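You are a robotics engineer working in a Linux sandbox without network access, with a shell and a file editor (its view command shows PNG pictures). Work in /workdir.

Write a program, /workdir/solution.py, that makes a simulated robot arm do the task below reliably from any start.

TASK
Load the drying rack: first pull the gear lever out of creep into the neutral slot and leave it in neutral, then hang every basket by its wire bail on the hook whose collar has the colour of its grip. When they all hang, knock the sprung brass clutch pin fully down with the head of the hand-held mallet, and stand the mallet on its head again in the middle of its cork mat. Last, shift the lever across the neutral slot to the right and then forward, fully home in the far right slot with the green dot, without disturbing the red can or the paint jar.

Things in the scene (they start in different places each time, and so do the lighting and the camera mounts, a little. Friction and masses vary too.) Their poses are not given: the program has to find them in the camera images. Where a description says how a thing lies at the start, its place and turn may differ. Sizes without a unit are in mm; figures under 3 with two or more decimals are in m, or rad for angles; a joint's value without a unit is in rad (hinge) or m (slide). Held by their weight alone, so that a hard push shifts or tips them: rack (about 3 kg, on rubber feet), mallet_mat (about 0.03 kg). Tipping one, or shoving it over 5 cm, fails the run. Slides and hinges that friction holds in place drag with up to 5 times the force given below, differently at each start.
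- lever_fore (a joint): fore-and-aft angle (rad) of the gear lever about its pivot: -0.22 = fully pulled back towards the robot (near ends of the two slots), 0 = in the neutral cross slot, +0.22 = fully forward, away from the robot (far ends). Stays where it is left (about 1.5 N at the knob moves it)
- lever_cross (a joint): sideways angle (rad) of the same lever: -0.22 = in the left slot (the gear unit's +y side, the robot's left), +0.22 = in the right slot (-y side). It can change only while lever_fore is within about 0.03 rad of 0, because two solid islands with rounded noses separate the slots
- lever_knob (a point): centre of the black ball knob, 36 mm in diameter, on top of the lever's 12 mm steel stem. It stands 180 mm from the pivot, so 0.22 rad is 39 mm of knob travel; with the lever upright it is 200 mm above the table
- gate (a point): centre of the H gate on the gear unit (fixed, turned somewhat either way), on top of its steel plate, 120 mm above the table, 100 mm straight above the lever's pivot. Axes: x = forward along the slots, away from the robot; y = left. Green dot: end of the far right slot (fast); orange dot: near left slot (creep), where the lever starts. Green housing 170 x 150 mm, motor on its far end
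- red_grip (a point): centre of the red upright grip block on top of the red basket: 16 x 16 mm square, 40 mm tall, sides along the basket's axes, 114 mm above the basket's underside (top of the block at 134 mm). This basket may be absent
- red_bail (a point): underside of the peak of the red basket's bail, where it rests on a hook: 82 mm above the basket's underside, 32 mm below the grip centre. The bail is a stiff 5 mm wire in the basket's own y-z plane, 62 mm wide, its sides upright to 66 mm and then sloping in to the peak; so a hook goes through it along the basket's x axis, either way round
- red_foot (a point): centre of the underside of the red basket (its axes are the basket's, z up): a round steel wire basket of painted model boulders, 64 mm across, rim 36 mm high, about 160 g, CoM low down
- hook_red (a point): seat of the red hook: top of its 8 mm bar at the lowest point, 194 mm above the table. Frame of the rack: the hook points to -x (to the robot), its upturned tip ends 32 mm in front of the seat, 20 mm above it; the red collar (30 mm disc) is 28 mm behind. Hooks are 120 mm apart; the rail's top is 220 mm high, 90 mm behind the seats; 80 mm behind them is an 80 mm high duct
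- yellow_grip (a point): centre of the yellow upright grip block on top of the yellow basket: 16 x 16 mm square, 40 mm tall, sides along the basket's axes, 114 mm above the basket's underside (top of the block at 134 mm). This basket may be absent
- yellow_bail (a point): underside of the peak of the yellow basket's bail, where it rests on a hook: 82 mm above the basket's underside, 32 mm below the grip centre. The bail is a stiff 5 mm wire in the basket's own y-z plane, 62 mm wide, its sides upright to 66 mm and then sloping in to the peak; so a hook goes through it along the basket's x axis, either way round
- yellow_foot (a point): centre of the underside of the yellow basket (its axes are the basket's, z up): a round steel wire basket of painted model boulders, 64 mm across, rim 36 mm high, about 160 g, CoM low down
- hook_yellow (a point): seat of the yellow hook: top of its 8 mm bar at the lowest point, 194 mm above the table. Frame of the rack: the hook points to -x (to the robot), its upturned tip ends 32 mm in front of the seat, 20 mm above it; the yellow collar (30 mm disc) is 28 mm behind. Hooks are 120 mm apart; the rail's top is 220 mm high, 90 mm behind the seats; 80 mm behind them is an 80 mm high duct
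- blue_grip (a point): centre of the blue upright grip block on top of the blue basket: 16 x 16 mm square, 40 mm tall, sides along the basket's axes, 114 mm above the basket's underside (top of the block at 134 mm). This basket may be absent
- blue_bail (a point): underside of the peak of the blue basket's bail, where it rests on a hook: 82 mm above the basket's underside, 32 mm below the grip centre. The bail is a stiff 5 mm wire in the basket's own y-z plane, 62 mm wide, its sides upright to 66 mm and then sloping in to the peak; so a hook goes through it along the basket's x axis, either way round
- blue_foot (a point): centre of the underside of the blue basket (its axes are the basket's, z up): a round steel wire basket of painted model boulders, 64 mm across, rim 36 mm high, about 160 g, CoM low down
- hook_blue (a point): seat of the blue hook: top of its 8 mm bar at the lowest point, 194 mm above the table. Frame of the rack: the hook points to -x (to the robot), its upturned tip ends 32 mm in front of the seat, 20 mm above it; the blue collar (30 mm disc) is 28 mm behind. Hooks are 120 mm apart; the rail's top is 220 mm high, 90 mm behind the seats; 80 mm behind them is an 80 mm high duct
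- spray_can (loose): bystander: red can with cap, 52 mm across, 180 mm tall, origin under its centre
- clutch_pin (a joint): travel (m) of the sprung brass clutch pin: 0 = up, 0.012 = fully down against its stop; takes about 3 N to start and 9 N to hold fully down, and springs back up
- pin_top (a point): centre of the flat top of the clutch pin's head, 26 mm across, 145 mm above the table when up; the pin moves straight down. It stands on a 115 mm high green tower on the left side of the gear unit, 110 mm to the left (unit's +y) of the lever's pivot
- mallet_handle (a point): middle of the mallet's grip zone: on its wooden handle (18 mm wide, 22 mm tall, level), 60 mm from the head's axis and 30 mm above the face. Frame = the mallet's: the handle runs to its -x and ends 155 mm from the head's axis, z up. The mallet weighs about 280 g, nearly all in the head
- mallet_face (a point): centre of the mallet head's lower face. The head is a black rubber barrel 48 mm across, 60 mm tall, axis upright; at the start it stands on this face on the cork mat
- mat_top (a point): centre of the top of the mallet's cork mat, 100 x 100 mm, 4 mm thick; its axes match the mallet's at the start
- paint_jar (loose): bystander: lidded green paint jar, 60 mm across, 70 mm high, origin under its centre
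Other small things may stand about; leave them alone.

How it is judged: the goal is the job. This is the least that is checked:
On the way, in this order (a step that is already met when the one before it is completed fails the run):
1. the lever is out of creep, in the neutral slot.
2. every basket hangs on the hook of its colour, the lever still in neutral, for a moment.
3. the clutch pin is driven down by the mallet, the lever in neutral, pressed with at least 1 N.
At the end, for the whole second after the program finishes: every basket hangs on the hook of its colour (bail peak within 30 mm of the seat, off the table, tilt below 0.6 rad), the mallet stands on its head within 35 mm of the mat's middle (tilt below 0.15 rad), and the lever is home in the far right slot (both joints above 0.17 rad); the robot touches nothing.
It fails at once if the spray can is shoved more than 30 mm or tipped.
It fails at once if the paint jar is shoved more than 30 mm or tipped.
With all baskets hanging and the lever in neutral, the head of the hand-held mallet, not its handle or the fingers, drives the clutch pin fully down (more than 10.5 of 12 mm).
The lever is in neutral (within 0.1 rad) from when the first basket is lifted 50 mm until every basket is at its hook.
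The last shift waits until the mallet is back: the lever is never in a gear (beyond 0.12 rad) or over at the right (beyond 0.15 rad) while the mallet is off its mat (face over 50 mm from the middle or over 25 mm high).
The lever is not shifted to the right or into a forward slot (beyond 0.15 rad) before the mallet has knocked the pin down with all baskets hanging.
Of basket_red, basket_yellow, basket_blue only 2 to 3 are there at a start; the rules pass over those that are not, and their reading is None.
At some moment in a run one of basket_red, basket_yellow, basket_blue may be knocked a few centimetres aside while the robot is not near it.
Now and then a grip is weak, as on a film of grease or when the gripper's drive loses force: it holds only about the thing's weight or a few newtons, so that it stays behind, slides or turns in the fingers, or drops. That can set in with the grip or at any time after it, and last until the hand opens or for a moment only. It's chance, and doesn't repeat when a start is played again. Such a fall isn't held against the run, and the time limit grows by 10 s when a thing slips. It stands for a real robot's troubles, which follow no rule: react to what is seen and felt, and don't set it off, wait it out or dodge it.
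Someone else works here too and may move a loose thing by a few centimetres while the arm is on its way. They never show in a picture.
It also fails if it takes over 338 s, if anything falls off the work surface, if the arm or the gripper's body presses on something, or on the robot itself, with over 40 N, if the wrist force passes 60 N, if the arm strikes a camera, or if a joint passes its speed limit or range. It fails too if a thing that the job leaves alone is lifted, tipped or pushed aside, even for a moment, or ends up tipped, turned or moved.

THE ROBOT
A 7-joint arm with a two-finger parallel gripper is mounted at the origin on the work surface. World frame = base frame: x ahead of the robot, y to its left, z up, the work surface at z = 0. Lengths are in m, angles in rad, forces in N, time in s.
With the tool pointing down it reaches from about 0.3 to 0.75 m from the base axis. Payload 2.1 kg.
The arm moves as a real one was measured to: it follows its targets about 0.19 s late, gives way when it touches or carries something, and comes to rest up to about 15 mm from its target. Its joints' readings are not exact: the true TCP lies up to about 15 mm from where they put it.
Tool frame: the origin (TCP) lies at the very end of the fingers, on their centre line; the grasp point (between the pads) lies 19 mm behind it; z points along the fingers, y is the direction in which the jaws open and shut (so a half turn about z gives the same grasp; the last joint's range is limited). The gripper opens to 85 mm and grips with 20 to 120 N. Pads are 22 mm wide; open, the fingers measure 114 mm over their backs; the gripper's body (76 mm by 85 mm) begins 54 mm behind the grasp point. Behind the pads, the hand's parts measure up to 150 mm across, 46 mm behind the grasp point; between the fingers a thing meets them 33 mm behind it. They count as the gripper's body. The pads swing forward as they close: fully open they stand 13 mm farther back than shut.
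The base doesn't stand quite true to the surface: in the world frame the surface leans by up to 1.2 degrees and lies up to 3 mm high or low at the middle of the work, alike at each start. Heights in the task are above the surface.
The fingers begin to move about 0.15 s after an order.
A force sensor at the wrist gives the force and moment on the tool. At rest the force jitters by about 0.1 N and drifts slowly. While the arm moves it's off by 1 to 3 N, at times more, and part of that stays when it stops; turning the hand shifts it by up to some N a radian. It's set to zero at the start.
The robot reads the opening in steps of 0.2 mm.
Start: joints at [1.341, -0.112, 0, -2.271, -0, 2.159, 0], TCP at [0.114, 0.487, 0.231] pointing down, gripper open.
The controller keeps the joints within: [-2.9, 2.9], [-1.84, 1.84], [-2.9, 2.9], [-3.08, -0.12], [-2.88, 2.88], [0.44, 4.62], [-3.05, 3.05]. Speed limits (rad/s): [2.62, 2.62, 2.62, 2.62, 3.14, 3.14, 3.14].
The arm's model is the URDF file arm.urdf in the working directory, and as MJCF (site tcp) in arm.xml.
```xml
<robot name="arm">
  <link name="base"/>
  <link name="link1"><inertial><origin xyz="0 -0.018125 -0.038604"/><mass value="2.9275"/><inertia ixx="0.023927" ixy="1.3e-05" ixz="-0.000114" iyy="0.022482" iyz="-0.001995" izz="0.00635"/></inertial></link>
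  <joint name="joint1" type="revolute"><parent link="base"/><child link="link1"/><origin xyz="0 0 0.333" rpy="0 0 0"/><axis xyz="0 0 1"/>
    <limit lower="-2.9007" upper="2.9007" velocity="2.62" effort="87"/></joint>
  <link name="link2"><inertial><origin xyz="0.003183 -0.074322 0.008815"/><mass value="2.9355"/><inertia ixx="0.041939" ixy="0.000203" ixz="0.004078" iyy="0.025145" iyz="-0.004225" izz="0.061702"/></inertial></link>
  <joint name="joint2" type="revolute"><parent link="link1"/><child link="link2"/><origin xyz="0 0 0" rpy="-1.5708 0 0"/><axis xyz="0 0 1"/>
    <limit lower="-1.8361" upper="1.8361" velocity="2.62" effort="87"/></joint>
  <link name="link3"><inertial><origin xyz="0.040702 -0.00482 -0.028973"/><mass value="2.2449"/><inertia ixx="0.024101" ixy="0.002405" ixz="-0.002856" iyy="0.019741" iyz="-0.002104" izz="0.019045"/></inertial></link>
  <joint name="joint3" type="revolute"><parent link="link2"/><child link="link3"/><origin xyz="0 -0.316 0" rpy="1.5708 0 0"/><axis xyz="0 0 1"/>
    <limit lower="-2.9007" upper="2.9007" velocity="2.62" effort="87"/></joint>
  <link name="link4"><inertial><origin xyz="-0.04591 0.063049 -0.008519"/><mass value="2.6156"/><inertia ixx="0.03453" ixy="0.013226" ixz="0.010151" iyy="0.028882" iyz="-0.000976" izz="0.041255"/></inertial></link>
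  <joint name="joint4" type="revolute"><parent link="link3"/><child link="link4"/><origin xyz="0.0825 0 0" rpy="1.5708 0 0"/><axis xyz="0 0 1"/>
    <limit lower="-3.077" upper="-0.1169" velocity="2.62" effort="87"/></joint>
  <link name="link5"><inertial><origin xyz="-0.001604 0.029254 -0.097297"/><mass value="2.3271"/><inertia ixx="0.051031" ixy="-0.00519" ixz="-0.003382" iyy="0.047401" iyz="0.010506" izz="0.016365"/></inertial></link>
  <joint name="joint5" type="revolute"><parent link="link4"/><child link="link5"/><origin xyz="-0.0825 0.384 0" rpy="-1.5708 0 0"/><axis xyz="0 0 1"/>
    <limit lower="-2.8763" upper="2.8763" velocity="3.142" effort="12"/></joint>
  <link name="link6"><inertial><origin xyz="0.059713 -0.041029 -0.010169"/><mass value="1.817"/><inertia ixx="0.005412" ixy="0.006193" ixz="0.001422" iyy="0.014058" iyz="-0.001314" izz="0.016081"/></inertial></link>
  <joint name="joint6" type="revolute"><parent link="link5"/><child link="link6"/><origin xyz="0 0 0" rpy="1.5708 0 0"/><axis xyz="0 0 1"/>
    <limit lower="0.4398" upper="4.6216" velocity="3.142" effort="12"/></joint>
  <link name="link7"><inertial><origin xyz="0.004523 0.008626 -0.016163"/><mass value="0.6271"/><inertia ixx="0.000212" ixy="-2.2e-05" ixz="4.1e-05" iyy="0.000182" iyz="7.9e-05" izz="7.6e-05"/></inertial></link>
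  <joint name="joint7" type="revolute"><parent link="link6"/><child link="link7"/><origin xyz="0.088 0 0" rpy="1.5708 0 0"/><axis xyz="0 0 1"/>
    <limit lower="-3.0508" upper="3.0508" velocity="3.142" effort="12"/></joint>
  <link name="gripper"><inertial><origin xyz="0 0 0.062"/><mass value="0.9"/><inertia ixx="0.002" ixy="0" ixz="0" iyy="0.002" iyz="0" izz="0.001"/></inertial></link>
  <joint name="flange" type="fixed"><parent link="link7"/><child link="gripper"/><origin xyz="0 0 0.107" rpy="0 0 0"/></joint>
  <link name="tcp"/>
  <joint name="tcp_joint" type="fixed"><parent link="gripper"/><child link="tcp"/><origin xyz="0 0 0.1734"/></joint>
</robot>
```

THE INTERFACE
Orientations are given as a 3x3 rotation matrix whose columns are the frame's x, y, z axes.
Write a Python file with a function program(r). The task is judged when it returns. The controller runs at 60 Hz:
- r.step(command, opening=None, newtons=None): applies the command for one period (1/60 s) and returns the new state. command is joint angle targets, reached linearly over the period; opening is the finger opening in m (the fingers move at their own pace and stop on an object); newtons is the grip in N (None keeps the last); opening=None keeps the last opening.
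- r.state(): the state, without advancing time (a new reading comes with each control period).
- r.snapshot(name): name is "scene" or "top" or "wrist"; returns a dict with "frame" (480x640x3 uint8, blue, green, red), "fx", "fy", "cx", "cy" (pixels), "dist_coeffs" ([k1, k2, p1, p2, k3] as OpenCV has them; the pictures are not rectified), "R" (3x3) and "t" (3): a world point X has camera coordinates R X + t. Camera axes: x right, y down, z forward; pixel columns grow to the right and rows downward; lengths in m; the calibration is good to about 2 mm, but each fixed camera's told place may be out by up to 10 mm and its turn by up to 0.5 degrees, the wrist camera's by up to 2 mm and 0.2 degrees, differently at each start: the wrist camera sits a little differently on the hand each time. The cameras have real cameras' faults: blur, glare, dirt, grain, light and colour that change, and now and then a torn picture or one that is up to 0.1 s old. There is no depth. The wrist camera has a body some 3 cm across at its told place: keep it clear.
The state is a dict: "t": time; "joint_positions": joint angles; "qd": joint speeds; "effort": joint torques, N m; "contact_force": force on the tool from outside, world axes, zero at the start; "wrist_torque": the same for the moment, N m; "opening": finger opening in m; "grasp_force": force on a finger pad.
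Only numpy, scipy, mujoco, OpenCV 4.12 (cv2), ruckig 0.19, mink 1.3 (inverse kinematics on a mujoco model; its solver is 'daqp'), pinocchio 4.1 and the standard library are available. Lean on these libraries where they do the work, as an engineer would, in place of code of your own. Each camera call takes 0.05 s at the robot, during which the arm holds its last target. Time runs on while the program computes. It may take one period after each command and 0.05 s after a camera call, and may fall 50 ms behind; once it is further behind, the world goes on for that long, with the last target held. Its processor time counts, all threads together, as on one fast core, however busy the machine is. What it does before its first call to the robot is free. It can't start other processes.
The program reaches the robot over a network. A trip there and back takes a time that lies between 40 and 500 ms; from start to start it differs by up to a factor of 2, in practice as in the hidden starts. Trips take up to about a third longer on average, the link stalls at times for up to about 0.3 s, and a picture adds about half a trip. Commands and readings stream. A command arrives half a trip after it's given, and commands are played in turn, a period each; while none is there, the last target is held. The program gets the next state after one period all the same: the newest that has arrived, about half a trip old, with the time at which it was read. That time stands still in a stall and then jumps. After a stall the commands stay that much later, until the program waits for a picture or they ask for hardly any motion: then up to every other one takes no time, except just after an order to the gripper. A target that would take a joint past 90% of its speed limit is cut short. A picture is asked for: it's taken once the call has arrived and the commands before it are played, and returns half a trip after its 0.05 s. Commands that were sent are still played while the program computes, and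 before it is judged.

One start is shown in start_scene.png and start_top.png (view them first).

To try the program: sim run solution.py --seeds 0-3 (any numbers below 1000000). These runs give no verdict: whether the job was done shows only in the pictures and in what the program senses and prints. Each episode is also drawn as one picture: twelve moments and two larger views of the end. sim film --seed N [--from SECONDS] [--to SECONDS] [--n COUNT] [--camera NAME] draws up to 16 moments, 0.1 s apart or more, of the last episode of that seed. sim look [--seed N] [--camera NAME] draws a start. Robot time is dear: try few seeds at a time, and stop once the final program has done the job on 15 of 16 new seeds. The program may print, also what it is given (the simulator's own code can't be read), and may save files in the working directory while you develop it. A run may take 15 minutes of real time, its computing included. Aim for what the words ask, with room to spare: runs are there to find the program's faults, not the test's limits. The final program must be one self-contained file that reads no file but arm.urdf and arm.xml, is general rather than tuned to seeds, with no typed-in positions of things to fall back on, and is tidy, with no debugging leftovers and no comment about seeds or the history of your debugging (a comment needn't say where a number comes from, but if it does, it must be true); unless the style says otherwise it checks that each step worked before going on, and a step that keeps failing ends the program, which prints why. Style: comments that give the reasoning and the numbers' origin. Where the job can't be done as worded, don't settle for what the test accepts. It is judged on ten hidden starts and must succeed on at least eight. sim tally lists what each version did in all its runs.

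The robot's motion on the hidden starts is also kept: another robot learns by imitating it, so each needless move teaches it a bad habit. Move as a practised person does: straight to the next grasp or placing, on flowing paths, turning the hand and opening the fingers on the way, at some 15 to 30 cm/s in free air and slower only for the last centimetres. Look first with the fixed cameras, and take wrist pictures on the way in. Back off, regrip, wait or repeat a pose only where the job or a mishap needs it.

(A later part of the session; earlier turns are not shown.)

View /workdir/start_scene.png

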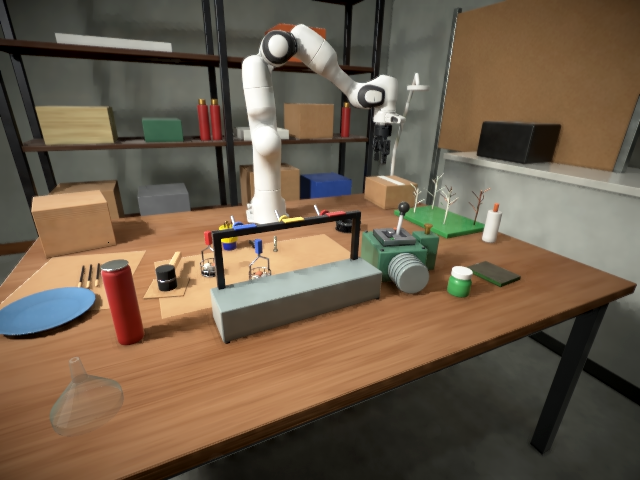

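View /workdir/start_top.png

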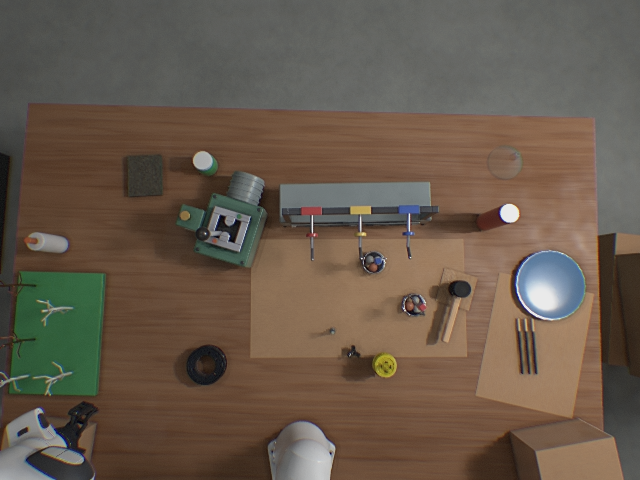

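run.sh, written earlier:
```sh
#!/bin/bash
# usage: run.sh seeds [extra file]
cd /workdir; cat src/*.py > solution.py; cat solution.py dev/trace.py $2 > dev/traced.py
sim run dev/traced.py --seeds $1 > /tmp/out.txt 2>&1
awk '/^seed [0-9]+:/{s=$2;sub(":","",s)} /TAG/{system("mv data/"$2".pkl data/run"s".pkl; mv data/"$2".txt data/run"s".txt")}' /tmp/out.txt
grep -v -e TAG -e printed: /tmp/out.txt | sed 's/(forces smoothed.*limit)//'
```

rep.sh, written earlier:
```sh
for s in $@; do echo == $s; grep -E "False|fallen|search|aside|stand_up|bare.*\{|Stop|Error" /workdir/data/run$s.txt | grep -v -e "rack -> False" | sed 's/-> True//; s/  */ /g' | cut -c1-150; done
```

```bash
cd /workdir && sed -n 290,490p src/g_job.py
```

```bash
cd /workdir && cat src/a_head.py src/b_models.py src/c_belief.py src/e_paths.py
```

```bash
cd /workdir && cat src/d_vision.py; cat dev/run.sh dev/rep.sh dev/ends.py
```

```text
            fit = search_basket(view, body.parts, body.T, others)
        if fit is None:
            return False
        self.relearn(view, body, fit, STANDING if tilt_of(fit.T) < 0.2 else LYING)
        return True

    def search_for(self, body):
        """Look down on where a thing went missing; failing that, clear the top camera's view and use that."""
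        above = grasp(upright(body.T[:3, 3] * (1, 1, 0), 0), (-0.06, 0, 0.3))
        above[:2, 3] *= np.clip(1, *np.array([0.33, 0.65]) / np.linalg.norm(above[:2, 3]))
        self.travel(above, 0.085)
        if self.see(lambda view: self.find_fallen(view, body)):
            return
        side = -1.0 if body.T[1, 3] > 0.1 else 1.0
        self.travel(grasp(upright((0, 0, 0), side), (0.45, 0, 0.32)), 0.085)
        if not any(self.find_fallen(self.look('top'), body) for _ in range(3)):
            raise Failure('a thing that slipped or was moved can not be found again')

    def stand_up(self, body, holds, width):
        """Right a thing that lies on its side, with the best of these grasps (in its own frame)."""
        obstacles, spheres = self.obstacles(body), hand_spheres(width + 0.03)

        def merit(hold):
            T = body.T @ hold
            above_table = (moved_spheres(T, spheres) @ (0, 0, 1, -1)).min()
            room = min(obstacles.clearance([T, backed(T, 0.04), backed(T, 0.09)], spheres), above_table + 0.005, 0.012)
            return room - overreach(T, backed(T, 0.09)) - 0.005 * (1 + hold[2, 2]) - 0.005 * max(abs(yaw_of(-T)) - 1.4, 0)

        hold = max(holds, key=merit)
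        if merit(hold) < -0.008:
            raise Failure('there is no room for the hand at a thing that fell')
        self.travel(backed(body.T @ hold, 0.09, 0.01), width + 0.03, then=body.T @ hold)
        self.see(lambda view: self.track(view, body))
        T = body.T @ hold
        if self.take(body, curve(self.arm.target, backed(T, 0.05), T), width, 100):
            self.set_aside(body)

    # -------------------------------------------------------------------------- lever

    @staticmethod
    def lever_pose(fore, cross):
        return pose(PIVOT, (cross, fore, 0))

    def lever_angles(self, knob):
        x, y, _ = apply(inverse(self.gear.T), knob) / KNOB[2]
        return np.arcsin([x, -y])

    def knob_grasp(self, fore, cross):
        """The hand leans with the lever, so the knob need not turn between the pads."""
        return grasp(self.gear.T @ self.lever_pose(fore, cross), KNOB, width=KNOB_WIDTH)

    def over_knob(self, knob):
        return backed(grasp(upright(knob, yaw_of(self.gear.T)), (0, 0, 0)), 0.075)

    def find_lever(self, view):
        if not self.track(view, self.gear):
            return False
        self.belief.reset(self.lever, self.lever.T, (0, 0, 0, 0.15, 0.15, 0), self.gear)
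        return self.track(view, self.lever, least=0.55)

    def read_lever(self):
        if not self.see(self.find_lever):
            raise Failure('the wrist camera does not show the gate and the knob')
        return self.lever_angles(apply(self.lever.T, KNOB))

    def stroke(self, start, end, knob_in_hand, overdrive):
        """Push the held knob straight to the angles `end`, against a drag that is learnt from the lag."""
        arm = self.arm
        goal = self.knob_grasp(*end)
        way = (end - start) / np.linalg.norm(end - start)
        along = self.gear.T[:3, :3] @ (way[0], -way[1], 0)
        axis = np.abs(way).argmax()

        def short():
            return (end - self.lever_angles(apply(arm.tool, knob_in_hand))) @ way * KNOB[2]

        arm.push = (self.lever_drag[axis] + overdrive) * along
        arm.follow(curve(arm.target, goal), speed=0.08)
        for _ in range(TRIES):
            arm.settle(unless=lambda: short() < 2.5 * MM)
            if arm.state['opening'] < KNOB_WIDTH - 5 * MM:
                return False
            if short() < 3 * MM:
                return True
            self.lever_drag[axis] = min(self.lever_drag[axis] + 600 * short(), 12)  # the tool gives about 1 mm per 0.6 N
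            arm.push = (self.lever_drag[axis] + overdrive) * along
        return False

    @staticmethod
    def gate_corners(now, goal):
        """Where the straight strokes end on the lever's way through the H."""
        corners, crossing = [], abs(now[1] - goal[1]) > 0.08
        if crossing and abs(now[0]) > 0.05:
            corners.append((0, now[1]))
        if crossing and goal[0]:
            corners.append((0, goal[1]))
        return np.array(corners + [goal])

    def shift(self, fore, cross):
        """Bring the lever to these angles by way of the neutral slot, and check it by eye."""
        arm, goal = self.arm, np.array([fore, cross])
        self.travel(self.over_knob(apply(self.lever.T, KNOB)), KNOB_OPENING)
        now = self.read_lever()
        for _ in range(TRIES):
            hold = self.knob_grasp(*now)
            arm.follow(curve(arm.target, backed(hold, 0.04), hold))
            if arm.close(KNOB_WIDTH, 50):
                knob_in_hand = apply(inverse(arm.tool) @ self.lever.T, KNOB)
                for corner in self.gate_corners(now, goal):
                    # A little more force at the end of a slot seats the lever fully.
                    if not self.stroke(now, corner, knob_in_hand, 2.0 if corner[0] > 0 else 0.0):
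                        break
                    now = corner
            arm.push = np.zeros(3)
            arm.release(KNOB_OPENING)
            self.lever.local = self.lever_pose(*now)
            arm.follow(curve(arm.target, backed(arm.target, 0.04), self.over_knob(apply(self.lever.T, KNOB))), last=0.15)
            now = self.read_lever()
            # Between the islands the gate itself holds the lever in neutral, so there the check can be loose.
            if (goal - now < 0.03).all() if goal.any() else (np.abs(now) < (0.05, 0.08)).all():
                return
            self.report(self.lever, f'stopped short, at {now.round(2)}')
        raise Failure(f'the lever stays at {now.round(2)} instead of {goal}')

    # ------------------------------------------------------------------------ baskets

    def on_hook(self, colour, x, z, pitch):
        """Pose of a basket whose bail peak is x mm behind and z mm above the seat of its hook."""
        return self.rack.T @ pose(np.array([x, HOOK_Y[colour], SEAT_Z + z]) * MM) @ pitched(pitch) @ pose(-BAIL)

    def threading(self, colour, grip=None):
        """Basket poses from in front of the hook down to its seat; `grip` is the tool's pose on the basket.

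        The hook has to pass between the bail and the rim. With the tub swung back 0.25 rad the bail may be
        21 to 48 mm above the seat as it passes the tip, so it is led through the middle of that.
        """
        poses = []
        # At first the hand keeps a lean of 0.3 rad or more, so that the camera sees the hooks.
        first = 0 if grip is None else np.clip(np.pi - tilt_of(grip) - 0.3, 0, 0.27)
        for x, z, pitch in ((-85, 38, first), (-55, 37, 0.27), (-30, 37, 0.27), (-8, 30, 0.2), (-1, 14, 0.05), (-1, 1, 0)):
            if grip is not None:
                T = self.on_hook(colour, x, z, 0)
                extra = max(unfolding(T @ grip, apply(T, BAIL)) - pitch, 0)
                # Swinging the tub farther back brings the fingers towards the collar: stop short, on the tip's slope.
                x, z, pitch = x - 25 * extra, max(z, 1 + 17 * extra), pitch + extra
            poses.append(self.on_hook(colour, x, z, pitch))
        return poses

    def plan_basket_grasp(self, colour, obstacles=None):
        """Best grasp as (room around the hand, pose to look from, grasp); under a hook the hand must lean."""
        basket = self.baskets[colour]
        obstacles, spheres = obstacles or self.obstacles(basket), hand_spheres(GRIP_OPENING)
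        options = []
        for half_turn, lean in itertools.product((0, np.pi), np.arange(0.3, 1.21, 0.1)):
            frame = upright(basket.T[:3, 3], yaw_of(basket.T) + half_turn)
            if abs(yaw_of(frame)) > 1.9:
                continue
            # An upright hand holds the block a little high, to keep the fingertips off the bail and the collar.
            hold = grasp(frame, GRIP + (0.005 - 0.005 * lean) * UP, lean)
            watch = backed(grasp(frame, GRIP, lean), 0.09, 0.01) @ pitched(-max(lean - 0.8, 0) / 2)
            watch = watch @ pitched(-unfolding(watch, watch[:3, 3]))
            room = obstacles.clearance([hold, backed(hold, 0.02), backed(hold, 0.045), watch], spheres)
            merit = min(room, 0.016) + 3 * min(room, 0.008) - 0.02 * lean - 0.002 * abs(yaw_of(frame))
            options.append((merit, room, watch, hold))
        return max(options, key=lambda option: option[0])[1:]

    def best_order(self, colours):
        """Order that leaves the most room at its tightest step, as (that room, first colour).

        A basket on the table may stand in the way of a grasp or under a hook, and one that hangs
        may shut in another that stands below the rack.
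        """
        fixed = [(b.T, boxes) for b, boxes in self.boxes.items() if b not in self.baskets.values()]

        @functools.cache
        def room(colour, later):
            standing = [(self.baskets[c].T, BASKET_BOXES) for c in later]
            hanging = [(self.on_hook(c, 0, 0, 0), BASKET_BOXES) for c in (self.hung | set(colours)) - later - {colour}]
            at_hook = Obstacles(standing).clearance(self.threading(colour), BASKET_SPHERES) if later else np.inf
            return min(self.plan_basket_grasp(colour, Obstacles(fixed + standing + hanging))[0], at_hook - 0.004, 0.016)

        def merit(order):
            rooms = [room(c, frozenset(order[k + 1:])) for k, c in enumerate(order)]
            origins = [self.arm.target] + [self.on_hook(c, 0, 0, 0) for c in order]
            way = sum(np.linalg.norm((self.baskets[c].T - T)[:3, 3]) for c, T in zip(order, origins))
            return min(rooms) + 0.1 * sum(rooms) - 0.002 * way, min(rooms), order[0]

        return max(map(merit, itertools.permutations(colours)))[1:]

    def next_basket(self):
        """Which basket to take, and whether it must first be set aside because it fell over or blocks another."""
        left = [c for c in self.baskets if c not in self.hung]
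        for colour in left:
            if tilt_of(self.baskets[colour].T) > 0.5:
                return colour, True
        room, first = self.best_order(left)
        if room < 2 * MM and len(left) > 1:
            freed, aside = max((min(self.plan_basket_grasp(c)[0], self.best_order([o for o in left if o != c])[0]), c)
                               for c in left)
            if freed > room + 3 * MM:
                return aside, True
```

```text
"""Load the drying rack, knock the clutch pin down and shift the gear lever home.

Things are found by fitting the outlines of simple models to the pictures. Every fit feeds one
Kalman filter that holds the things' poses together with the errors of the joint readings, of the
camera mounts and of the base, so each wrist picture also sharpens all that was seen before.
The arm is soft, so its targets lead the wanted path by what friction, damping and load hold back.

Poses are 4x4 matrices in the frame of the work surface. Units are m, rad, N and s unless noted.
"""
import functools
import itertools

import cv2
import mujoco
import numpy as np
from scipy.interpolate import BSpline
from scipy.linalg import block_diag
from scipy.ndimage import gaussian_filter1d
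from scipy.optimize import minimize
from scipy.spatial.distance import cdist
from scipy.spatial.transform import Rotation, Slerp

MM = 0.001
DT = 1 / 60
UP = np.array([0.0, 0.0, 1.0])
COLOURS = ('red', 'yellow', 'blue')


class Failure(Exception):
    """A step that keeps failing; it ends the program."""


# ---------------------------------------------------------------------------------- poses

def pose(xyz=(0, 0, 0), turn=(0, 0, 0)):
    """Pose from a position and a rotation vector."""
    T = np.eye(4)
    T[:3, :3] = cv2.Rodrigues(np.array(turn, float))[0]
    T[:3, 3] = xyz
    return T


def inverse(T):
    return np.linalg.inv(T)


def apply(T, points):
    return np.asarray(points) @ T[:3, :3].T + T[:3, 3]


def shifted(T, by):
    return pose(by) @ T


def yaw_of(T):
    """Heading read from the y axis, which stays level when a frame pitches."""
    return np.arctan2(-T[0, 1], T[1, 1])


def tilt_of(T):
    return np.arccos(np.clip(T[2, 2], -1, 1))


def upright(xyz, yaw):
    return pose(xyz, (0, 0, yaw))


def pitched(angle):
    return pose(turn=(0, angle, 0))


def adjoint(T):
    """Takes a small motion (shift, turn) from the frame T to T's parent."""
    R, (x, y, z) = T[:3, :3], T[:3, 3]
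    A = np.zeros((6, 6))
    A[:3, :3] = A[3:, 3:] = R
    A[:3, 3:] = np.array([[0, -z, y], [z, 0, -x], [-y, x, 0]]) @ R
    return A


def about(point, turn):
    return pose(point) @ turn @ pose(-point)


def covariance_about(point, spread):
    A = adjoint(pose(point))
    return A @ np.diag(spread ** 2) @ A.T


# --------------------------------------------------------------------------------- models
# Sizes are in mm. They come from the task where it gives them; the rest (gate plate, dots, bolts,
# rail, tags, duct, boulders) were estimated from pictures.

class Part:
    """Convex part. `cue` names the picture feature that is higher inside its outline than outside."""

    def __init__(self, cue, corners, hides=False):
        self.cue, self.corners, self.hides = cue, np.array(corners, float) * MM, hides


def box(x, y, z):
    return list(itertools.product(*(np.atleast_1d(side) for side in (x, y, z))))


def disc(centre, radius, thickness=0.0, axis=2):
    a = np.linspace(0, 2 * np.pi, 32, endpoint=False)
    faces = [np.c_[radius * np.cos(a), radius * np.sin(a), np.full(len(a), h)]
             for h in {-thickness / 2, thickness / 2}]
    return np.roll(np.vstack(faces), axis - 2, axis=1) + centre


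def ball(centre, radius, count=300):
    z = (np.arange(count) + 0.5) * 2 / count - 1
    a = np.arange(count) * np.pi * (3 - np.sqrt(5))
    return radius * np.c_[np.sqrt(1 - z * z) * np.cos(a), np.sqrt(1 - z * z) * np.sin(a), z] + centre


def rod(a, b, radius):
    return np.vstack([ball(a, radius, 40), ball(b, radius, 40)])


# Gear unit: origin on the table under the lever's pivot.
PIVOT = np.array([0, 0, 20]) * MM
PIN_TOP = np.array([0, 110, 145]) * MM
KNOB = np.array([0, 0, 180]) * MM  # in the lever's frame, whose origin is the pivot
GEAR_PARTS = [
    Part('not green', box((-51, 51), (-51, 51), 120)),
    Part('dark', box((-31, 31), (-31, 31), 120)),
    Part('warm', disc((-41, 22, 121), 6.5)),
    Part('green', disc((41, -22, 121), 6.5)),
    Part('warm', disc((0, 110, 142), 13, 6), hides=True),
    Part('green', box((-85, 85), (-75, 75), 96)),
    *[Part('not green', disc((x, y, 101), 5)) for x in (-75, 75) for y in (-64, 64)],
]
LEVER_PARTS = [Part('any', ball(KNOB / MM, 18))]

# Rack: origin on the table under the middle hook's seat, hooks pointing to -x.
HOOK_Y = {'red': 120, 'yellow': 0, 'blue': -120}
SEAT_Z = 194
RACK_PARTS = [
    *[Part(c, disc((28, y, 200), 15, 8, axis=0), hides=True) for c, y in HOOK_Y.items()],
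    *[Part(c, box((79, 101), (y - 25, y + 25), (220, 222)), hides=True) for c, y in HOOK_Y.items()],
    *[Part('any', rod((-32, y, 210), (0, y, 190), 4)) for y in HOOK_Y.values()],
    *[Part('any', rod((0, y, 190), (85, y, 211), 4)) for y in HOOK_Y.values()],
    Part('dark', box((82, 98), (-190, 190), (204, 220))),
    Part('cool', box((80, 190), (-200, 200), (6, 80))),
]

# Basket: origin under its middle. Grip block, tub, the orange boulder (which shows the basket's
# turn where the wire is too thin to see) and the bail.
GRIP = np.array([0, 0, 114]) * MM
BAIL = np.array([0, 0, 82]) * MM
ORANGE_BOULDER, GREY_BOULDERS = (-13, 6, 17), [(0, -15, 16), (13, 6, 15)]
BASKET_PARTS = {c: [
    Part(c, box((-8, 8), (-8, 8), (94, 134)), hides=True),
    Part('cool', disc((0, 0, 19), 32.5, 36)),
    Part('warm', ball(ORANGE_BOULDER, 12.5, 100)),
    *[Part('any', rod((0, y, 38), (0, y, 66), 2.5)) for y in (-31, 31)],
    *[Part('any', rod((0, y, 66), (0, 0, 84.5), 2.5)) for y in (-31, 31)],
] for c in COLOURS}

# Mallet: origin in the middle of its lower face. The first part is the head.
MAT_HEIGHT = 4 * MM
HANDLE = np.array([-52, 0, 30]) * MM  # where it is held: a little towards the head in the grip zone
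MALLET_PARTS = [
    Part('black', disc((0, 0, 30), 23.5, 58)),
    Part('any', np.vstack([disc((-90, y, z), 5, 130, axis=0)[::2] for y in (-4, 4) for z in (24, 36)]), hides=True),
]
MAT_PARTS = [Part('any', box((-50, 50), (-50, 50), 0))]
CAN_PARTS = [Part('light', disc((0, 0, 179), 24), hides=True), Part('not green', disc((0, 0, 85), 26, 170))]


def finger_hulls(opening):
    """Pads and linkages in the tool frame, drawn a little large: what they hide is not looked at."""
    y, tip = opening / MM / 2 - 1, -pad_setback(opening) / MM
    pad = box((-11, 11), (y, y + 9), tip - 2) + box((-13, 13), (y, y + 17), tip - 40)
    links = box((-13, 13), (y + 2, y + 32), tip - 52) + box((-16, 16), (14, 56), -100)
    return [np.array(hull) * (1, side, 1) * MM for hull in (pad, links) for side in (-1, 1)]


def pad_setback(opening):
    """The pads swing on an arc and stand 13 mm farther back when fully open (85 mm)."""
    return 13 * MM * (opening / 0.085) ** 2.5


# --------------------------------------------------------------------------------- belief

class Body:
    """A frame known relative to its parent (None is the surface), with six error states."""

    def __init__(self, parent, local, states, parts=()):
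        self.parent, self.local, self.states, self.parts = parent, local, states, parts

    @property
    def T(self):
        return self.local if self.parent is None else self.parent.T @ self.local


class Belief:
    """Error-state Kalman filter over the arm's calibration, the cameras and the things."""

    # Spread of the joint zero errors, chosen to allow the stated error of up to about 15 mm at the tool.
    ZERO_SPREAD = np.array([0.008, 0.008, 0.008, 0.008, 0.014, 0.014, 0.014])
    SAG_SPREAD = 2e-4  # rad of unread give per N m of gravity torque

    def __init__(self):
        self.model = mujoco.MjModel.from_xml_path('arm.xml')
        self.data = mujoco.MjData(self.model)
        self.calibration = np.zeros(8)
        self.P = np.diag(np.r_[self.ZERO_SPREAD, self.SAG_SPREAD] ** 2)
        self.bodies = []
        # The surface leans up to 1.2 degrees and lies up to 3 mm off at the middle of the reach.
        middle = pose((0.5, 0, 0))
        lean = self.add(None, middle, (0, 0, 2 * MM, 0.011, 0.011, 0))
        self.base = self.add(lean, inverse(middle), np.zeros(6))
        self.hand = Body(self.base, np.eye(4), slice(0, 8))
        self.hand_twists = np.zeros((6, 8))

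    def add(self, parent, local, spread, parts=()):
        body = Body(parent, local, slice(len(self.P), len(self.P) + 6), parts)
        self.P = block_diag(self.P, np.diag(np.square(spread)))
        self.bodies.append(body)
        return body

    def reset(self, body, T, spread, parent=None):
        """Forget what was known of a body, because it may have moved or changed its parent."""
        body.parent = parent
        body.local = T if parent is None else inverse(parent.T) @ T
        self.P[body.states] = self.P[:, body.states] = 0
        self.P[body.states, body.states] = np.diag(np.square(spread))

    def loosen(self, body, spread):
        self.P[body.states, body.states] += np.diag(np.square(spread))

    def joint_error(self, gravity):
        """True joint angles less their readings."""
        return self.calibration[:7] - self.calibration[7] * gravity

    def set_joints(self, reading):
        m, d = self.model, self.data
        d.qpos[:] = reading
        mujoco.mj_forward(m, d)
        gravity = d.qfrc_bias.copy()
        d.qpos[:] += self.joint_error(gravity)
        mujoco.mj_kinematics(m, d)
        self.hand.local = pose(d.site_xpos[0])
        self.hand.local[:3, :3] = d.site_xmat[0].reshape(3, 3)
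        axes = np.c_[np.cross(d.xanchor, d.xaxis), d.xaxis].T
        self.hand_twists = np.c_[axes, -axes @ gravity]

    def _twists(self, body):
        """Motion of a body in the surface frame for a unit error in each state."""
        H = np.zeros((6, len(self.P)))
        while body is not None:
            H[:, body.states] = adjoint(self.base.T) @ self.hand_twists if body is self.hand else adjoint(body.T)
            body = body.parent
        return H

    def expect(self, body, camera):
        """Jacobian and covariance of a body's pose, in its own frame, as a camera will see it."""
        H = adjoint(inverse(body.T)) @ (self._twists(body) - self._twists(camera))
        model_error = np.diag(np.square([0.7 * MM] * 3 + [0.005] * 3))
        return H, H @ self.P @ H.T + model_error

    def update(self, body, camera, fit):
        H, S = self.expect(body, camera)
        gain = self.P @ H.T @ np.linalg.inv(S)
        change = gain @ offset(body.T, camera.T @ fit.in_camera)
        self.P = self.P - gain @ (S - np.linalg.inv(np.linalg.inv(S) + fit.information)) @ gain.T
        self.calibration += change[:8]
        for other in self.bodies:
            other.local = other.local @ pose(*change[other.states].reshape(2, 3))


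def offset(A, B):
    """Shift and turn from pose A to pose B, in A's frame."""
    D = inverse(A) @ B
    return np.r_[D[:3, 3], cv2.Rodrigues(D[:3, :3])[0].ravel()]


# ---------------------------------------------------------------------------------- paths

# What to keep clear of: boxes as (x range, y range, z range) in each thing's own frame, in mm.
GEAR_BOXES = [((-85, 160), (-75, 75), (0, 103)), ((-51, 51), (-51, 51), (0, 122)), ((-30, 30), (75, 140), (0, 145))]
LEVER_BOXES = [((-17, 17), (-17, 17), (100, 198))]
RACK_BOXES = [((78, 190), (-200, 200), (0, 80)), ((78, 102), (-195, 195), (0, 223)),
              *[((-36, -18), (y - 4, y + 4), (199, 215)) for y in HOOK_Y.values()],
              *[((-18, 80), (y - 4, y + 4), (187, 210)) for y in HOOK_Y.values()],
              *[((24, 32), (y - 15, y + 15), (185, 215)) for y in HOOK_Y.values()]]
BASKET_BOXES = [((-30, 30), (-32, 32), (0, 38)), ((-3, 3), (-33, 33), (0, 78)), ((-8, 8), (-8, 8), (0, 134))]
MALLET_BOXES = [((-24, 24), (-24, 24), (0, 60)), ((-155, 0), (-9, 9), (19, 41))]
CAN_BOXES = [((-34, 34), (-34, 34), (0, 190))]  # drawn large: it must not be touched, and may be moved
CLUTTER_HEIGHT = 0.07  # the paint jar's; small things are not looked for but passed over

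# What moves: spheres as (x, y, z, radius).
BASKET_SPHERES = np.array([(0, 0, 124, 11), (0, 0, 100, 11), (0, -24, 64, 10), (0, 24, 64, 10),
                           *[(x, y, 17, 20) for x in (-11, 11) for y in (-11, 11)]]) * MM
MALLET_SPHERES = np.array([(0, 0, 20, 27), (0, 0, 40, 27), *[(x, 0, 30, 13) for x in (-85, -115, -145)]]) * MM

# By the arm's model the wrist can be 0.20 to 0.72 m from the shoulder; paths keep inside that.
SHOULDER = np.array([0, 0, 0.333])
LEAST_FOLD, MOST_FOLD = 0.25, 0.64


def hand_spheres(opening):
    """Pads, finger links, gripper body, camera and wrist in the tool frame."""
    y = opening / MM / 2
    finger = [(0, y + 5, -12, 12), (0, y + 8, -32, 14), (0, y + 14, -54, 19), (0, 40 + y / 3, -78, 20), (0, 42, -100, 20)]
    middle = [(0, 0, -98, 40), (0, 0, -140, 42), (0, 0, -195, 50), (0, 0, -270, 58), (-88, 0, -280, 62),
              (-82, 8, -143, 22), (-22, 0, -86, 16), (22, 0, -86, 16)]
    return np.vstack([finger, np.multiply(finger, (1, -1, 1, 1)), middle]) * MM


def moved_spheres(T, spheres):
    return np.c_[apply(T, spheres[:, :3]), spheres[:, 3]]


class Obstacles:
    """Boxes, given as (pose, boxes) for each thing."""

    def __init__(self, things):
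        boxes = [(T, np.array(b) * MM) for T, group in things for b in group]
        frames = np.array([T @ pose(b.mean(1)) for T, b in boxes], np.float32)
        self.axes, self.half = frames[:, :3, :3], np.array([np.ptp(b, axis=1) / 2 for _, b in boxes], np.float32)
        self.origin = np.einsum('bi,bij->bj', frames[:, :3, 3], self.axes)

    def distances(self, points):
        """Signed distance from each point to the nearest box, and the direction that leads away."""
        local = self.axes.transpose(2, 0, 1) @ points.T.astype(np.float32) - self.origin.T[..., None]
        over = np.abs(local) - self.half.T[..., None]
        outside = np.maximum(over, 0)
        distance = np.sqrt((outside ** 2).sum(0)) + np.minimum(over.max(0), 0)
        b, p = distance.argmin(0), np.arange(len(points))
        distance, over = distance[b, p], over[:, b, p]
        away = np.where(distance > 0, outside[:, b, p] / np.maximum(distance, 1e-9), over == over.max(0))
        return distance, np.einsum('pij,jp->pi', self.axes[b], away * np.sign(local[:, b, p]))

    def clearance(self, poses, spheres):
        placed = np.vstack([moved_spheres(T, spheres) for T in poses])
        return (self.distances(placed[:, :3])[0] - placed[:, 3]).min()


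def spline_basis(controls, samples):
    degree = min(3, controls - 1)
    knots = np.r_[np.zeros(degree), np.linspace(0, 1, controls - degree + 1), np.ones(degree)]
    return BSpline.design_matrix(np.linspace(0, 1, samples), knots, degree).toarray()


def curve(*controls):
    """Smooth path from the first pose to the last that rounds the corners at those between."""
    start = controls[0]
    offsets = spline_basis(len(controls), 25) @ [offset(start, T) for T in controls]
    return np.array([start @ pose(x[:3], x[3:]) for x in offsets])


def wrist_offsets(tips, fingers):
    """From the fingertips to the wrist: 0.28 m back along the fingers, then 88 mm aside towards the shoulder."""
    aside = np.cross(fingers, np.cross(SHOULDER - tips, fingers))
    return -0.28 * fingers + 0.088 * aside / np.linalg.norm(aside, axis=1, keepdims=True)


def overreach(*tools):
    """By how much these tool poses put the wrist too near the shoulder or too far from it."""
    tips, fingers = np.array(tools)[:, :3, 3], np.array(tools)[:, :3, 2]
    folds = np.linalg.norm(tips + wrist_offsets(tips, fingers) - SHOULDER, axis=1)
    return np.abs(folds - np.clip(folds, LEAST_FOLD, MOST_FOLD)).max()


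def unfolding(tool, point):
    """How far a leaning hand must be pitched upright about a point to keep the elbow off its limit."""
    angles = np.arange(0, 0.8, 0.04)
    turns = Rotation.from_rotvec(np.outer(angles, -tool[:3, 1]))
    tips = point + turns.apply(tool[:3, 3] - point)
    wrists = tips + wrist_offsets(tips, turns.apply(tool[:3, 2]))
    return angles[np.argmax(np.minimum(np.linalg.norm(wrists - SHOULDER, axis=1), LEAST_FOLD))]


def route(start, leave, arrive, goal, spheres, obstacles):
    """Short smooth path that sets out along `leave`, comes in from `arrive` and bends round obstacles.

    It is a spline whose three middle control points are free in position and in the hand's lean.
    """
    samples, lever = 36, 0.15  # `lever` prices a change of lean as a distance
    s = np.linspace(0, 1, samples)
    ease = np.clip((s - 0.1) / 0.8, 0, 1)
    turns = Slerp([0, 1], Rotation.from_matrix([start[:3, :3], goal[:3, :3]]))(ease ** 2 * (3 - 2 * ease))
    # Towards its ends the path is asked for no more room or height than there is at the ends themselves.
    margin, floor = 0.028, CLUTTER_HEIGHT + 0.028
    for T, along in ((start, s[:, None]), (goal, 1 - s[:, None])):
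        centres = apply(T, spheres[:, :3])
        margin = np.minimum(margin, np.maximum(obstacles.distances(centres)[0] - spheres[:, 3], 0.006) + 0.06 * along)
        floor = np.minimum(floor, centres[:, 2] - spheres[:, 3] + 0.25 * along)
    a, b = start[:3, 3], goal[:3, 3]
    ends = np.c_[[a, a + leave, b + arrive, b], np.zeros(4)]
    basis = spline_basis(7, samples)
    fixed, free = basis[:, [0, 1, 5, 6]] @ ends, basis[:, 2:5]
    step, bend = np.diff(np.eye(samples), axis=0), np.diff(np.eye(samples), 2, axis=0)
    tension = 20 * samples * (step.T @ step + 10 * bend.T @ bend)

    def unpack(x):
        p = fixed + free @ x.reshape(3, 4)
        return p, (turns * Rotation.from_rotvec(p[:, 3:] / lever * (0, 1, 0))).as_matrix()

    def cost(x):
        p, R = unpack(x)
        arms, wrist = spheres[:, :3] @ R.transpose(0, 2, 1), wrist_offsets(p[:, :3], R[:, :, 2])
        centres = p[:, None, :3] + arms
        distance, away = obstacles.distances(centres.reshape(-1, 3))
        near = np.maximum(1 + (spheres[:, 3] - distance.reshape(samples, -1)) / margin, 0)[..., None]
        low = np.maximum(floor + spheres[:, 3] - centres[..., 2], 0)[..., None] / 0.028
        spoke = p[:, :3] + wrist - SHOULDER
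        fold = np.linalg.norm(spoke, axis=1, keepdims=True)
        cramped = np.maximum(LEAST_FOLD + 0.005 - fold, 0) / 0.015
        push = 3 * (near ** 2 / margin[..., None] * away.reshape(centres.shape) + low ** 2 / 0.028 * UP)
        relief = 3 / 0.015 * cramped ** 2 * spoke / fold
        moment = ((np.cross(arms, push).sum(1) + np.cross(wrist, relief)) * R[:, :, 1]).sum(1)
        return ((p * (tension @ p)).sum() + (near ** 3 + low ** 3).sum() + (cramped ** 3).sum(),
                (free.T @ (2 * tension @ p - np.c_[push.sum(1) + relief, moment / lever])).ravel())

    line = np.linspace(ends[1], ends[2], 5)[1:4]
    detours = [(line + (-back, 0, rise, 0)).ravel() for back in (0, 0.05, 0.1) for rise in (0, 0.05, 0.1, 0.16)]
    best = minimize(cost, min(detours, key=lambda x: cost(x)[0]), jac=True, method='L-BFGS-B',
                    options={'maxfun': 60, 'ftol': 1e-4})
    p, R = unpack(best.x)
    path = np.tile(np.eye(4), (samples, 1, 1))
    path[:, :3, :3], path[:, :3, 3] = R, p[:, :3]
    return path
```

```text
# --------------------------------------------------------------------------------- vision

# The table and the paper are brown, so each colour cue is made to stay near zero on brown and grey.
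CUES = {
    'red': lambda b, g, r: np.maximum(r - g - np.abs(g - b), 0),
    'yellow': lambda b, g, r: np.maximum(np.minimum(r, g) - b - 1.5 * np.abs(r - g), 0),
    'blue': lambda b, g, r: np.maximum(b - np.maximum(r, g), 0),
    'green': lambda b, g, r: 2 * np.maximum(g - r, 0),
    'not green': lambda b, g, r: r + b - 2 * g,
    'warm': lambda b, g, r: r - b,
    'cool': lambda b, g, r: b - r,
    'black': lambda b, g, r: -r,
    'dark': lambda b, g, r: -g,
    'light': lambda b, g, r: b,
}


class Fit:
    """A model laid on a picture. Scores run from 0 (no edges where expected) to 1.

    `support` is the number of outline points that found their edge.
    """

    def __init__(self, T, in_camera, information, part_scores, score, support):
        self.T, self.in_camera, self.information = T, in_camera, information
        self.part_scores, self.score, self.support = part_scores, score, support


class View:
    """One rectified picture, and the fitting of models to its edges."""

    def __init__(self, picture, camera):
        self.camera = camera
        self.focal = np.array([picture['fx'], picture['fy']])
        self.centre = np.array([picture['cx'], picture['cy']])
        K = np.array([[picture['fx'], 0, picture['cx']], [0, picture['fy'], picture['cy']], [0, 0, 1]])
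        self.size = np.array(picture['frame'].shape[1::-1])
        source = cv2.initUndistortRectifyMap(K, np.array(picture['dist_coeffs']), None, K, self.size, cv2.CV_32FC2)[0]
        frame = cv2.remap(picture['frame'], source, None, cv2.INTER_LINEAR, borderMode=cv2.BORDER_REPLICATE)
        self.channels = cv2.split(cv2.GaussianBlur(frame.astype(np.float32), (0, 0), 0.8))
        self.clear = cv2.inRange(source, (2, 2), tuple(self.size - 3.0))
        self.edge_maps = {}

    def project(self, in_camera):
        return in_camera[:, :2] / np.maximum(in_camera[:, 2:], 0.01) * self.focal + self.centre

    def at_height(self, pixel, height):
        sight, eye = self.camera.T[:3, :3] @ np.r_[(pixel - self.centre) / self.focal, 1], self.camera.T[:3, 3]
        return eye + sight * (height - eye[2]) / sight[2]

    def colours(self, point, size):
        """Blue, green and red of the square of pixels around a point."""
        pixel = self.project(apply(inverse(self.camera.T), [point]))[0]
        return np.array([cv2.getRectSubPix(c, (size, size), tuple(np.clip(pixel, 0, self.size - 1))) for c in self.channels])

    def hide(self, T, hulls):
        """Leave out what lies behind these convex hulls."""
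        for corners in hulls:
            pixels = self.project(apply(inverse(self.camera.T) @ T, corners))
            cv2.fillConvexPoly(self.clear, cv2.convexHull(pixels.astype(np.int32)), 0)

    def edges(self, cue):
        """A cue's gradient, as it is and squashed to length 1 where it stands well above the grain.

        The cue 'any' has no sign: its vectors are held at twice their angle.
        """
        if cue not in self.edge_maps:
            images = self.channels if cue == 'any' else [CUES[cue](*self.channels)]
            slopes = [(cv2.Sobel(i, -1, 1, 0, scale=1 / 8), cv2.Sobel(i, -1, 0, 1, scale=1 / 8)) for i in images]
            x, y = slopes[0]
            if cue == 'any':
                x, y = sum(u * u - v * v for u, v in slopes), sum(2 * u * v for u, v in slopes)
                root = np.sqrt(cv2.magnitude(x, y)) + 1e-3
                x, y = x / root, y / root
            length = cv2.magnitude(x, y)
            floor = (8 if cue in COLOURS else 3) + 2 * float(np.median(length[::8, ::8]))
            squash = (self.clear > 0) / np.sqrt(length * length + floor * floor)
            self.edge_maps[cue] = cv2.merge([x, y]), cv2.merge([x * squash, y * squash]), floor
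        return self.edge_maps[cue]

    def outline(self, parts, T, cull=True):
        """Points along the parts' outlines: (part, model points, pixels, inward normals) for each part."""
        to_camera = inverse(self.camera.T) @ T
        rims, screens = [], []
        for part in parts:
            corners = apply(to_camera, part.corners)
            pixels = self.project(corners)
            loop = cv2.convexHull(pixels.astype(np.float32), returnPoints=False).ravel()
            following = np.roll(loop, -1)
            sides = pixels[following] - pixels[loop]
            lengths = np.hypot(*sides.T) + 1e-9
            normals = sides[:, ::-1] * (-1, 1) / lengths[:, None]
            ends = np.cumsum(lengths)
            count = int(np.clip(1.6 * np.sqrt(ends[-1]), 10, 48))
            along = (np.arange(count) + 0.5) * ends[-1] / count
            k = np.searchsorted(ends, along)
            back = ((ends[k] - along) / lengths[k])[:, None]
            rims.append((part, back * part.corners[loop[k]] + (1 - back) * part.corners[following[k]], normals[k]))
            if part.hides:
                screens.append((part, corners[:, 2].mean(), normals, (normals * pixels[loop]).sum(1)))
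        result = []
        for part, points, normals in rims:
            in_camera = apply(to_camera, points)
            pixels = self.project(in_camera)
            seen = in_camera[:, 2] > 0.05
            if cull:
                u, v = np.clip(pixels, 0, self.size - 1).astype(int).T
                seen &= (self.clear[v, u] > 0) & ((pixels > 2) & (pixels < self.size - 3)).all(1)
            for screen, depth, walls, levels in screens:
                if screen is not part:
                    seen &= (in_camera[:, 2] < depth) | (pixels @ walls.T < levels - 1).any(1)
            if seen.any():
                result.append((part, points[seen], pixels[seen], normals[seen]))
        return result

    @staticmethod
    def _direction(cue, normals):
        x, y = normals.T
        return (np.c_[x * x - y * y, 2 * x * y] if cue == 'any' else normals).astype(np.float32)

    def sweep(self, parts, T, reach, count=1):
        """Slide the outline over the picture by up to `reach` (m); the best places as (score, pose)."""
        middle = apply(T, parts[0].corners.mean(0))
        in_camera = apply(inverse(self.camera.T), middle)
        radius = int(np.clip(reach * self.focal[0] / max(in_camera[2], 0.05), 2, 200))
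        side = 2 * radius + 1
        total, points = np.zeros((side, side), np.float32), 0
        for part, _, pixels, normals in self.outline(parts, T, cull=False):
            unit = self.edges(part.cue)[1]
            for (u, v), way in zip(np.rint(pixels).astype(int) - radius, self._direction(part.cue, normals)):
                u0, v0 = max(u, 0), max(v, 0)
                u1, v1 = min(u + side, self.size[0]), min(v + side, self.size[1])
                if u1 > u0 and v1 > v0:
                    total[v0 - v:v1 - v, u0 - u:u1 - u] += cv2.transform(unit[v0:v1, u0:u1], way[None])
            points += len(pixels)
        total = cv2.GaussianBlur(total, (0, 0), 0.7) / max(points, 1)
        found, eye = [], self.camera.T[:3, 3]
        for _ in range(count):
            _, score, _, peak = cv2.minMaxLoc(total)
            cv2.circle(total, peak, 8, -1, -1)
            sight = self.camera.T[:3, :3] @ (in_camera + np.r_[np.subtract(peak, radius) / self.focal * in_camera[2], 0])
            if sight[2] < -0.4 * np.linalg.norm(sight):  # seen from above, so its height fixes its depth
                sight *= (middle[2] - eye[2]) / sight[2]
            found.append((score, shifted(T, eye + sight - middle)))
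        return found

    def _nearest_edges(self, parts, T, span):
        """For each outline point the best edge within `span` pixels across the outline."""
        steps = np.arange(-span, span + 0.1, 0.25)
        rows = []
        for part, points, pixels, normals in self.outline(parts, T):
            gradient, _, floor = self.edges(part.cue)
            lines = (pixels[:, None] + steps[:, None] * normals[:, None]).astype(np.float32)
            profile = np.einsum('ijk,ik->ij', cv2.remap(gradient, lines, None, cv2.INTER_CUBIC),
                                self._direction(part.cue, normals))
            best = np.argmax(profile * (1 - 0.3 * (steps / span) ** 2), axis=1)
            strength = np.maximum(profile[np.arange(len(best)), best], 0)
            rows.append((points, pixels + steps[best, None] * normals, normals,
                         strength / np.hypot(strength, floor), np.full(len(best), parts.index(part))))
        return [np.concatenate(column) for column in zip(*rows)]

    def refine(self, parts, T, expected, covariance):
        """Robust Gauss-Newton fit from T, held to the expected pose by its covariance.

        Blur and glare grow or shrink every outline alike; a seventh unknown takes that up.
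        """
        prior = block_diag(np.linalg.inv(covariance), 1 / 0.7 ** 2)
        x = np.r_[offset(expected, T), 0]
        to_camera = inverse(self.camera.T) @ expected
        for span in (5, 3, 2, 1.5):
            edges = self._nearest_edges(parts, expected @ pose(x[:3], x[3:6]), span)
            if not edges:
                return Fit(T, inverse(self.camera.T) @ T, np.zeros((6, 6)), np.zeros(len(parts)), 0.0, 0.0)
            points, targets, normals, strength, owner = edges
            for _ in range(3):
                turned = apply(pose(turn=x[3:6]), points)
                X = apply(to_camera, turned + x[:3])
                miss = ((targets - self.project(X)) * normals).sum(1) - x[6]
                across = normals * self.focal / X[:, 2:]
                pull = np.c_[across, -(across * X[:, :2]).sum(1) / X[:, 2]] @ to_camera[:3, :3]
                J = np.c_[pull, np.cross(turned, pull), np.ones(len(X))]
                weighted = J.T * (0.7 * strength ** 2 / (1 + (miss / (0.5 * span)) ** 2))
                normal = weighted @ J
                x += np.linalg.solve(normal + prior, weighted @ miss - prior @ x)
        information = normal[:6, :6] - np.outer(normal[6, :6], normal[6, :6]) / (normal[6, 6] + prior[6, 6])
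        match = strength * np.exp(-0.5 * (miss / 1.5) ** 2)
        part_scores = np.bincount(owner, match, len(parts)) / np.maximum(np.bincount(owner, None, len(parts)), 4)
        moved = pose(x[:3], x[3:6])
        score = match.sum() / max(len(match), 16)
        return Fit(expected @ moved, to_camera @ moved, information, part_scores, score, match.sum())

    def slide(self, parts, T, reach, count):
        """Slide a model over the table by up to `reach`; the best poses.

        Unlike `sweep` this keeps the perspective right, which a large thing seen from near needs.
        """
        steps = np.arange(-reach, reach + MM, 2.5 * MM, dtype=np.float32)
        shifts = np.stack(np.meshgrid(steps, steps, np.float32(0)), -1).reshape(-1, 3)
        to_camera = inverse(self.camera.T).astype(np.float32)
        total, blurred = np.zeros(len(shifts), np.float32), {}
        for part, points, _, normals in self.outline(parts, T, cull=False):
            if part.cue not in blurred:
                blurred[part.cue] = cv2.blur(self.edges(part.cue)[1] * (self.clear > 0)[..., None], (5, 5))
            X = apply(to_camera @ T, points[::2]).astype(np.float32)[:, None] + shifts @ to_camera[:3, :3].T
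            pixels = self.project(X.reshape(-1, 3)).astype(np.float32).reshape(len(X), -1, 2)
            total += np.einsum('ijk,ik->j', cv2.remap(blurred[part.cue], pixels, None, cv2.INTER_NEAREST),
                               self._direction(part.cue, normals[::2]))
        found = []
        for _ in range(count):
            best = shifts[total.argmax()]
            total[np.linalg.norm(shifts - best, axis=1) < 4 * MM] = -np.inf
            found.append(shifted(T, best))
        return found

    def best_places(self, parts, guesses, reach, count, each=1):
        """The best `count` poses that a sweep from each guess finds."""
        found = [place for T in guesses for place in self.sweep(parts, T, reach, each)]
        return [T for _, T in sorted(found, key=lambda place: -place[0])[:count]]

    def search(self, parts, guesses, turns, covariance, expected=None):
        """Try each rough place with each turn, and fit the likeliest few."""
        starts = self.best_places(parts, [T @ turn for T in guesses for turn in turns], 7 * MM, 3)
        fits = [self.refine(parts, T, T if expected is None else expected, covariance) for T in starts]
        return max(fits, key=lambda fit: fit.score)


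def yaws(limit, count):
    return [upright((0, 0, 0), yaw) for yaw in np.linspace(-limit, limit, count)]


def distinct(poses, gap):
    kept = []
    for T in poses:
        if all(np.linalg.norm((T - other)[:3, 3]) > gap for other in kept):
            kept.append(T)
    return kept


# A thing that stands on the surface is free in x, y and yaw only.
STANDING = np.array([0.03, 0.03, 0.5 * MM, 0.003, 0.003, 0.5])
STANDING_COVARIANCE = np.diag(STANDING ** 2)


def scan(view, parts, turns, count, height=0.0):
    """Rough places of a model anywhere in the arm's reach, in strips so that the perspective holds."""
    strips = [pose((0.53, y, height)) @ turn for y in (-0.42, -0.14, 0.14, 0.42) for turn in turns]
    return distinct(view.best_places(parts, strips, 0.24, 3 * count, count), 0.02)[:count]


def survey_gear(view):
    return view.search(GEAR_PARTS, scan(view, GEAR_PARTS[:2], yaws(0.4, 5), 2), yaws(0.6, 13), STANDING_COVARIANCE)


def survey_rack(view):
    strips = [pose((0.6, 0, 0)) @ turn for turn in yaws(0.6, 21)]
    return view.search(RACK_PARTS, view.best_places(RACK_PARTS[3:6], strips, 0.25, 2), yaws(0.03, 3), STANDING_COVARIANCE)


def survey_can(view):
    """A bright cap with a red side below it."""
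    caps = view.best_places(CAN_PARTS, scan(view, CAN_PARTS[:1], [np.eye(4)], 8), 0.01, 3)
    return max((view.refine(CAN_PARTS, T, T, STANDING_COVARIANCE) for T in caps), key=lambda fit: fit.part_scores.prod())


def survey_mallet(view):
    head = MALLET_PARTS[:1]
    heads = view.best_places(head, scan(view, head, [np.eye(4)], 8, MAT_HEIGHT), 0.01, 2)
    return view.search(MALLET_PARTS, heads, yaws(0.8, 27), STANDING_COVARIANCE)


def boulder_match(view, T, black):
    """How well a basket's turn puts the orange boulder on orange and the two grey ones on grey."""
    def orange(centre):
        b, g, r = view.colours(apply(T, np.array(centre) * MM), 5) - black
        return np.mean(np.clip(np.minimum(r - g, 4 * (g - b)) / (np.abs(r) + 40), 0, 0.3))
    return orange(ORANGE_BOULDER) - 0.5 * sum(map(orange, GREY_BOULDERS))


def survey_baskets(view, fixtures):
    """Upright baskets by colour: round grey tubs with a coloured block above their middle."""
    tub = BASKET_PARTS['red'][1:2]
    found = {}
    for T in scan(view, tub, [np.eye(4)], 14):
        if fixtures.distances(T[None, :3, 3] + 0.02 * UP)[0].min() < 0.025:
            continue
        round_fit = view.refine(tub, T, T, STANDING_COVARIANCE)
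        if round_fit.score < 0.6:
            continue
        # The tub's floor is black, so its darkest pixels show the veil that glare adds.
        black = np.percentile(view.colours(apply(round_fit.T, 0.015 * UP), 17), 5, axis=(1, 2), keepdims=True)
        patch = view.colours(apply(round_fit.T, GRIP + 0.018 * UP), 5) - black
        purity = {c: np.percentile(CUES[c](*patch), 75) / (np.abs(patch).max() + 40) for c in COLOURS}
        colour = max(COLOURS, key=purity.get)
        if purity[colour] < 0.08:
            continue
        T = max((round_fit.T @ turn for turn in yaws(3.1, 63)), key=lambda T: boulder_match(view, T, black))
        if boulder_match(view, T, black) < 0.06:
            continue
        fit = view.search(BASKET_PARTS[colour], [T], yaws(0.3, 3), np.diag((STANDING * (1, 1, 1, 1, 1, 0.2)) ** 2))
        if fit.score > 0.45 and (colour not in found or fit.score > found[colour].score):
            found[colour] = fit
    return found


LYING = np.array([0.008, 0.008, 0.008, 0.2, 0.2, 0.2])


def best_fallen(view, parts, standing, lying, least, others):
    """The best fit among upright and lying guesses that does not sit inside another thing, or None."""
    fits = [view.search(parts, guesses, [np.eye(4)], np.diag(spread ** 2))
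            for guesses, spread in ((standing, STANDING), (lying, LYING)) if guesses]
    fits = [fit for fit in fits if fit.score > least and fit.part_scores[:2].min() > 0.4
            and others.distances(apply(fit.T, [0.025 * UP]))[0][0] > 0.01]
    return max(fits, key=lambda fit: fit.score, default=None)


def search_basket(view, parts, near, others):
    """A basket that fell: it stands, or lies on its tub with the grip block pointing any way."""
    def places(part, T):
        found = view.best_places([part], [T], 0.25, 5, each=5)
        return [T for T in found if others.distances(apply(T, [part.corners.mean(0)]))[0][0] > 0.012][:2]

    start = upright(near[:3, 3] * (1, 1, 0), 0)
    standing = [T @ turn for T in places(parts[0], start) + places(parts[1], start) for turn in yaws(3.0, 23)]
    on_side = pose(0.032 * UP) @ pitched(np.pi / 2) @ pose(-GRIP)
    headings = view.best_places(parts[:2], [start @ turn @ on_side for turn in yaws(3.05, 35)], 0.25, 3)
    return best_fallen(view, parts, standing, [T @ roll for T in headings for roll in yaws(3.0, 23)], 0.5, others)


def search_mallet(view, near, others, topple):
    """A mallet that fell: it stands on its face, or lies on its side with its upper end towards `topple`."""
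    middle = pose(-0.03 * UP)  # poses here are built around the middle of the head
    on_face = pose(0.03 * UP), middle
    on_side = [(pose(0.024 * UP), pose(turn=(roll, 0, 0)) @ upright((0, 0, 0), 0.06 * roll) @ middle)
               for roll in (-np.pi / 2, np.pi / 2)]  # the handle's end drops to the table
    start = pose(near[:3, 3] * (1, 1, 0))
    rough = [start @ height @ turn @ rest for height, rest in (on_face, on_side[0]) for turn in yaws(1.3, 6)]
    dark = view.best_places(MALLET_PARTS[:1], rough, 0.25, 24, 2)
    heads = distinct([pose(apply(T, 0.03 * UP) * (1, 1, 0)) for T in dark], 0.02)
    standing, lying = ([head @ height @ turn @ rest for head in heads[:3] for height, rest in ways for turn in yaws(3.1, 63)]
                       for ways in ([on_face], on_side))
    return best_fallen(view, MALLET_PARTS, standing, [T for T in lying if T[:3, 2] @ topple > 0], 0.72, others)


#!/bin/bash
# usage: run.sh seeds [extra file]
cd /workdir; cat src/*.py > solution.py; cat solution.py dev/trace.py $2 > dev/traced.py
sim run dev/traced.py --seeds $1 > /tmp/out.txt 2>&1
awk '/^seed [0-9]+:/{s=$2;sub(":","",s)} /TAG/{system("mv data/"$2".pkl data/run"s".pkl; mv data/"$2".txt data/run"s".txt")}' /tmp/out.txt
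grep -v -e TAG -e printed: /tmp/out.txt | sed 's/(forces smoothed.*limit)//'
for s in $@; do echo == $s; grep -E "False|fallen|search|aside|stand_up|bare.*\{|Stop|Error" /workdir/data/run$s.txt | grep -v -e "rack -> False" | sed 's/-> True//; s/  */ /g' | cut -c1-150; done
import cv2,sys,glob,os,numpy as np
L=[]
for s in sys.argv[1:]:
    I=cv2.imread(max(glob.glob(f'/workdir/pics/film_*_{s}.png'),key=os.path.getmtime))[675:]
    I=np.hstack([cv2.resize(I[:,:600],(240,180),interpolation=cv2.INTER_AREA),I[130:310,810:1090]]);cv2.putText(I,s,(245,20),0,.6,(255,255,255),2);L.append(I)
n=2 if len(L)<5 else 3
while len(L)%n:L.append(L[0]*0)
cv2.imwrite('/workdir/m2.png',np.vstack([np.hstack(L[i:i+n]) for i in range(0,len(L),n)]))
```

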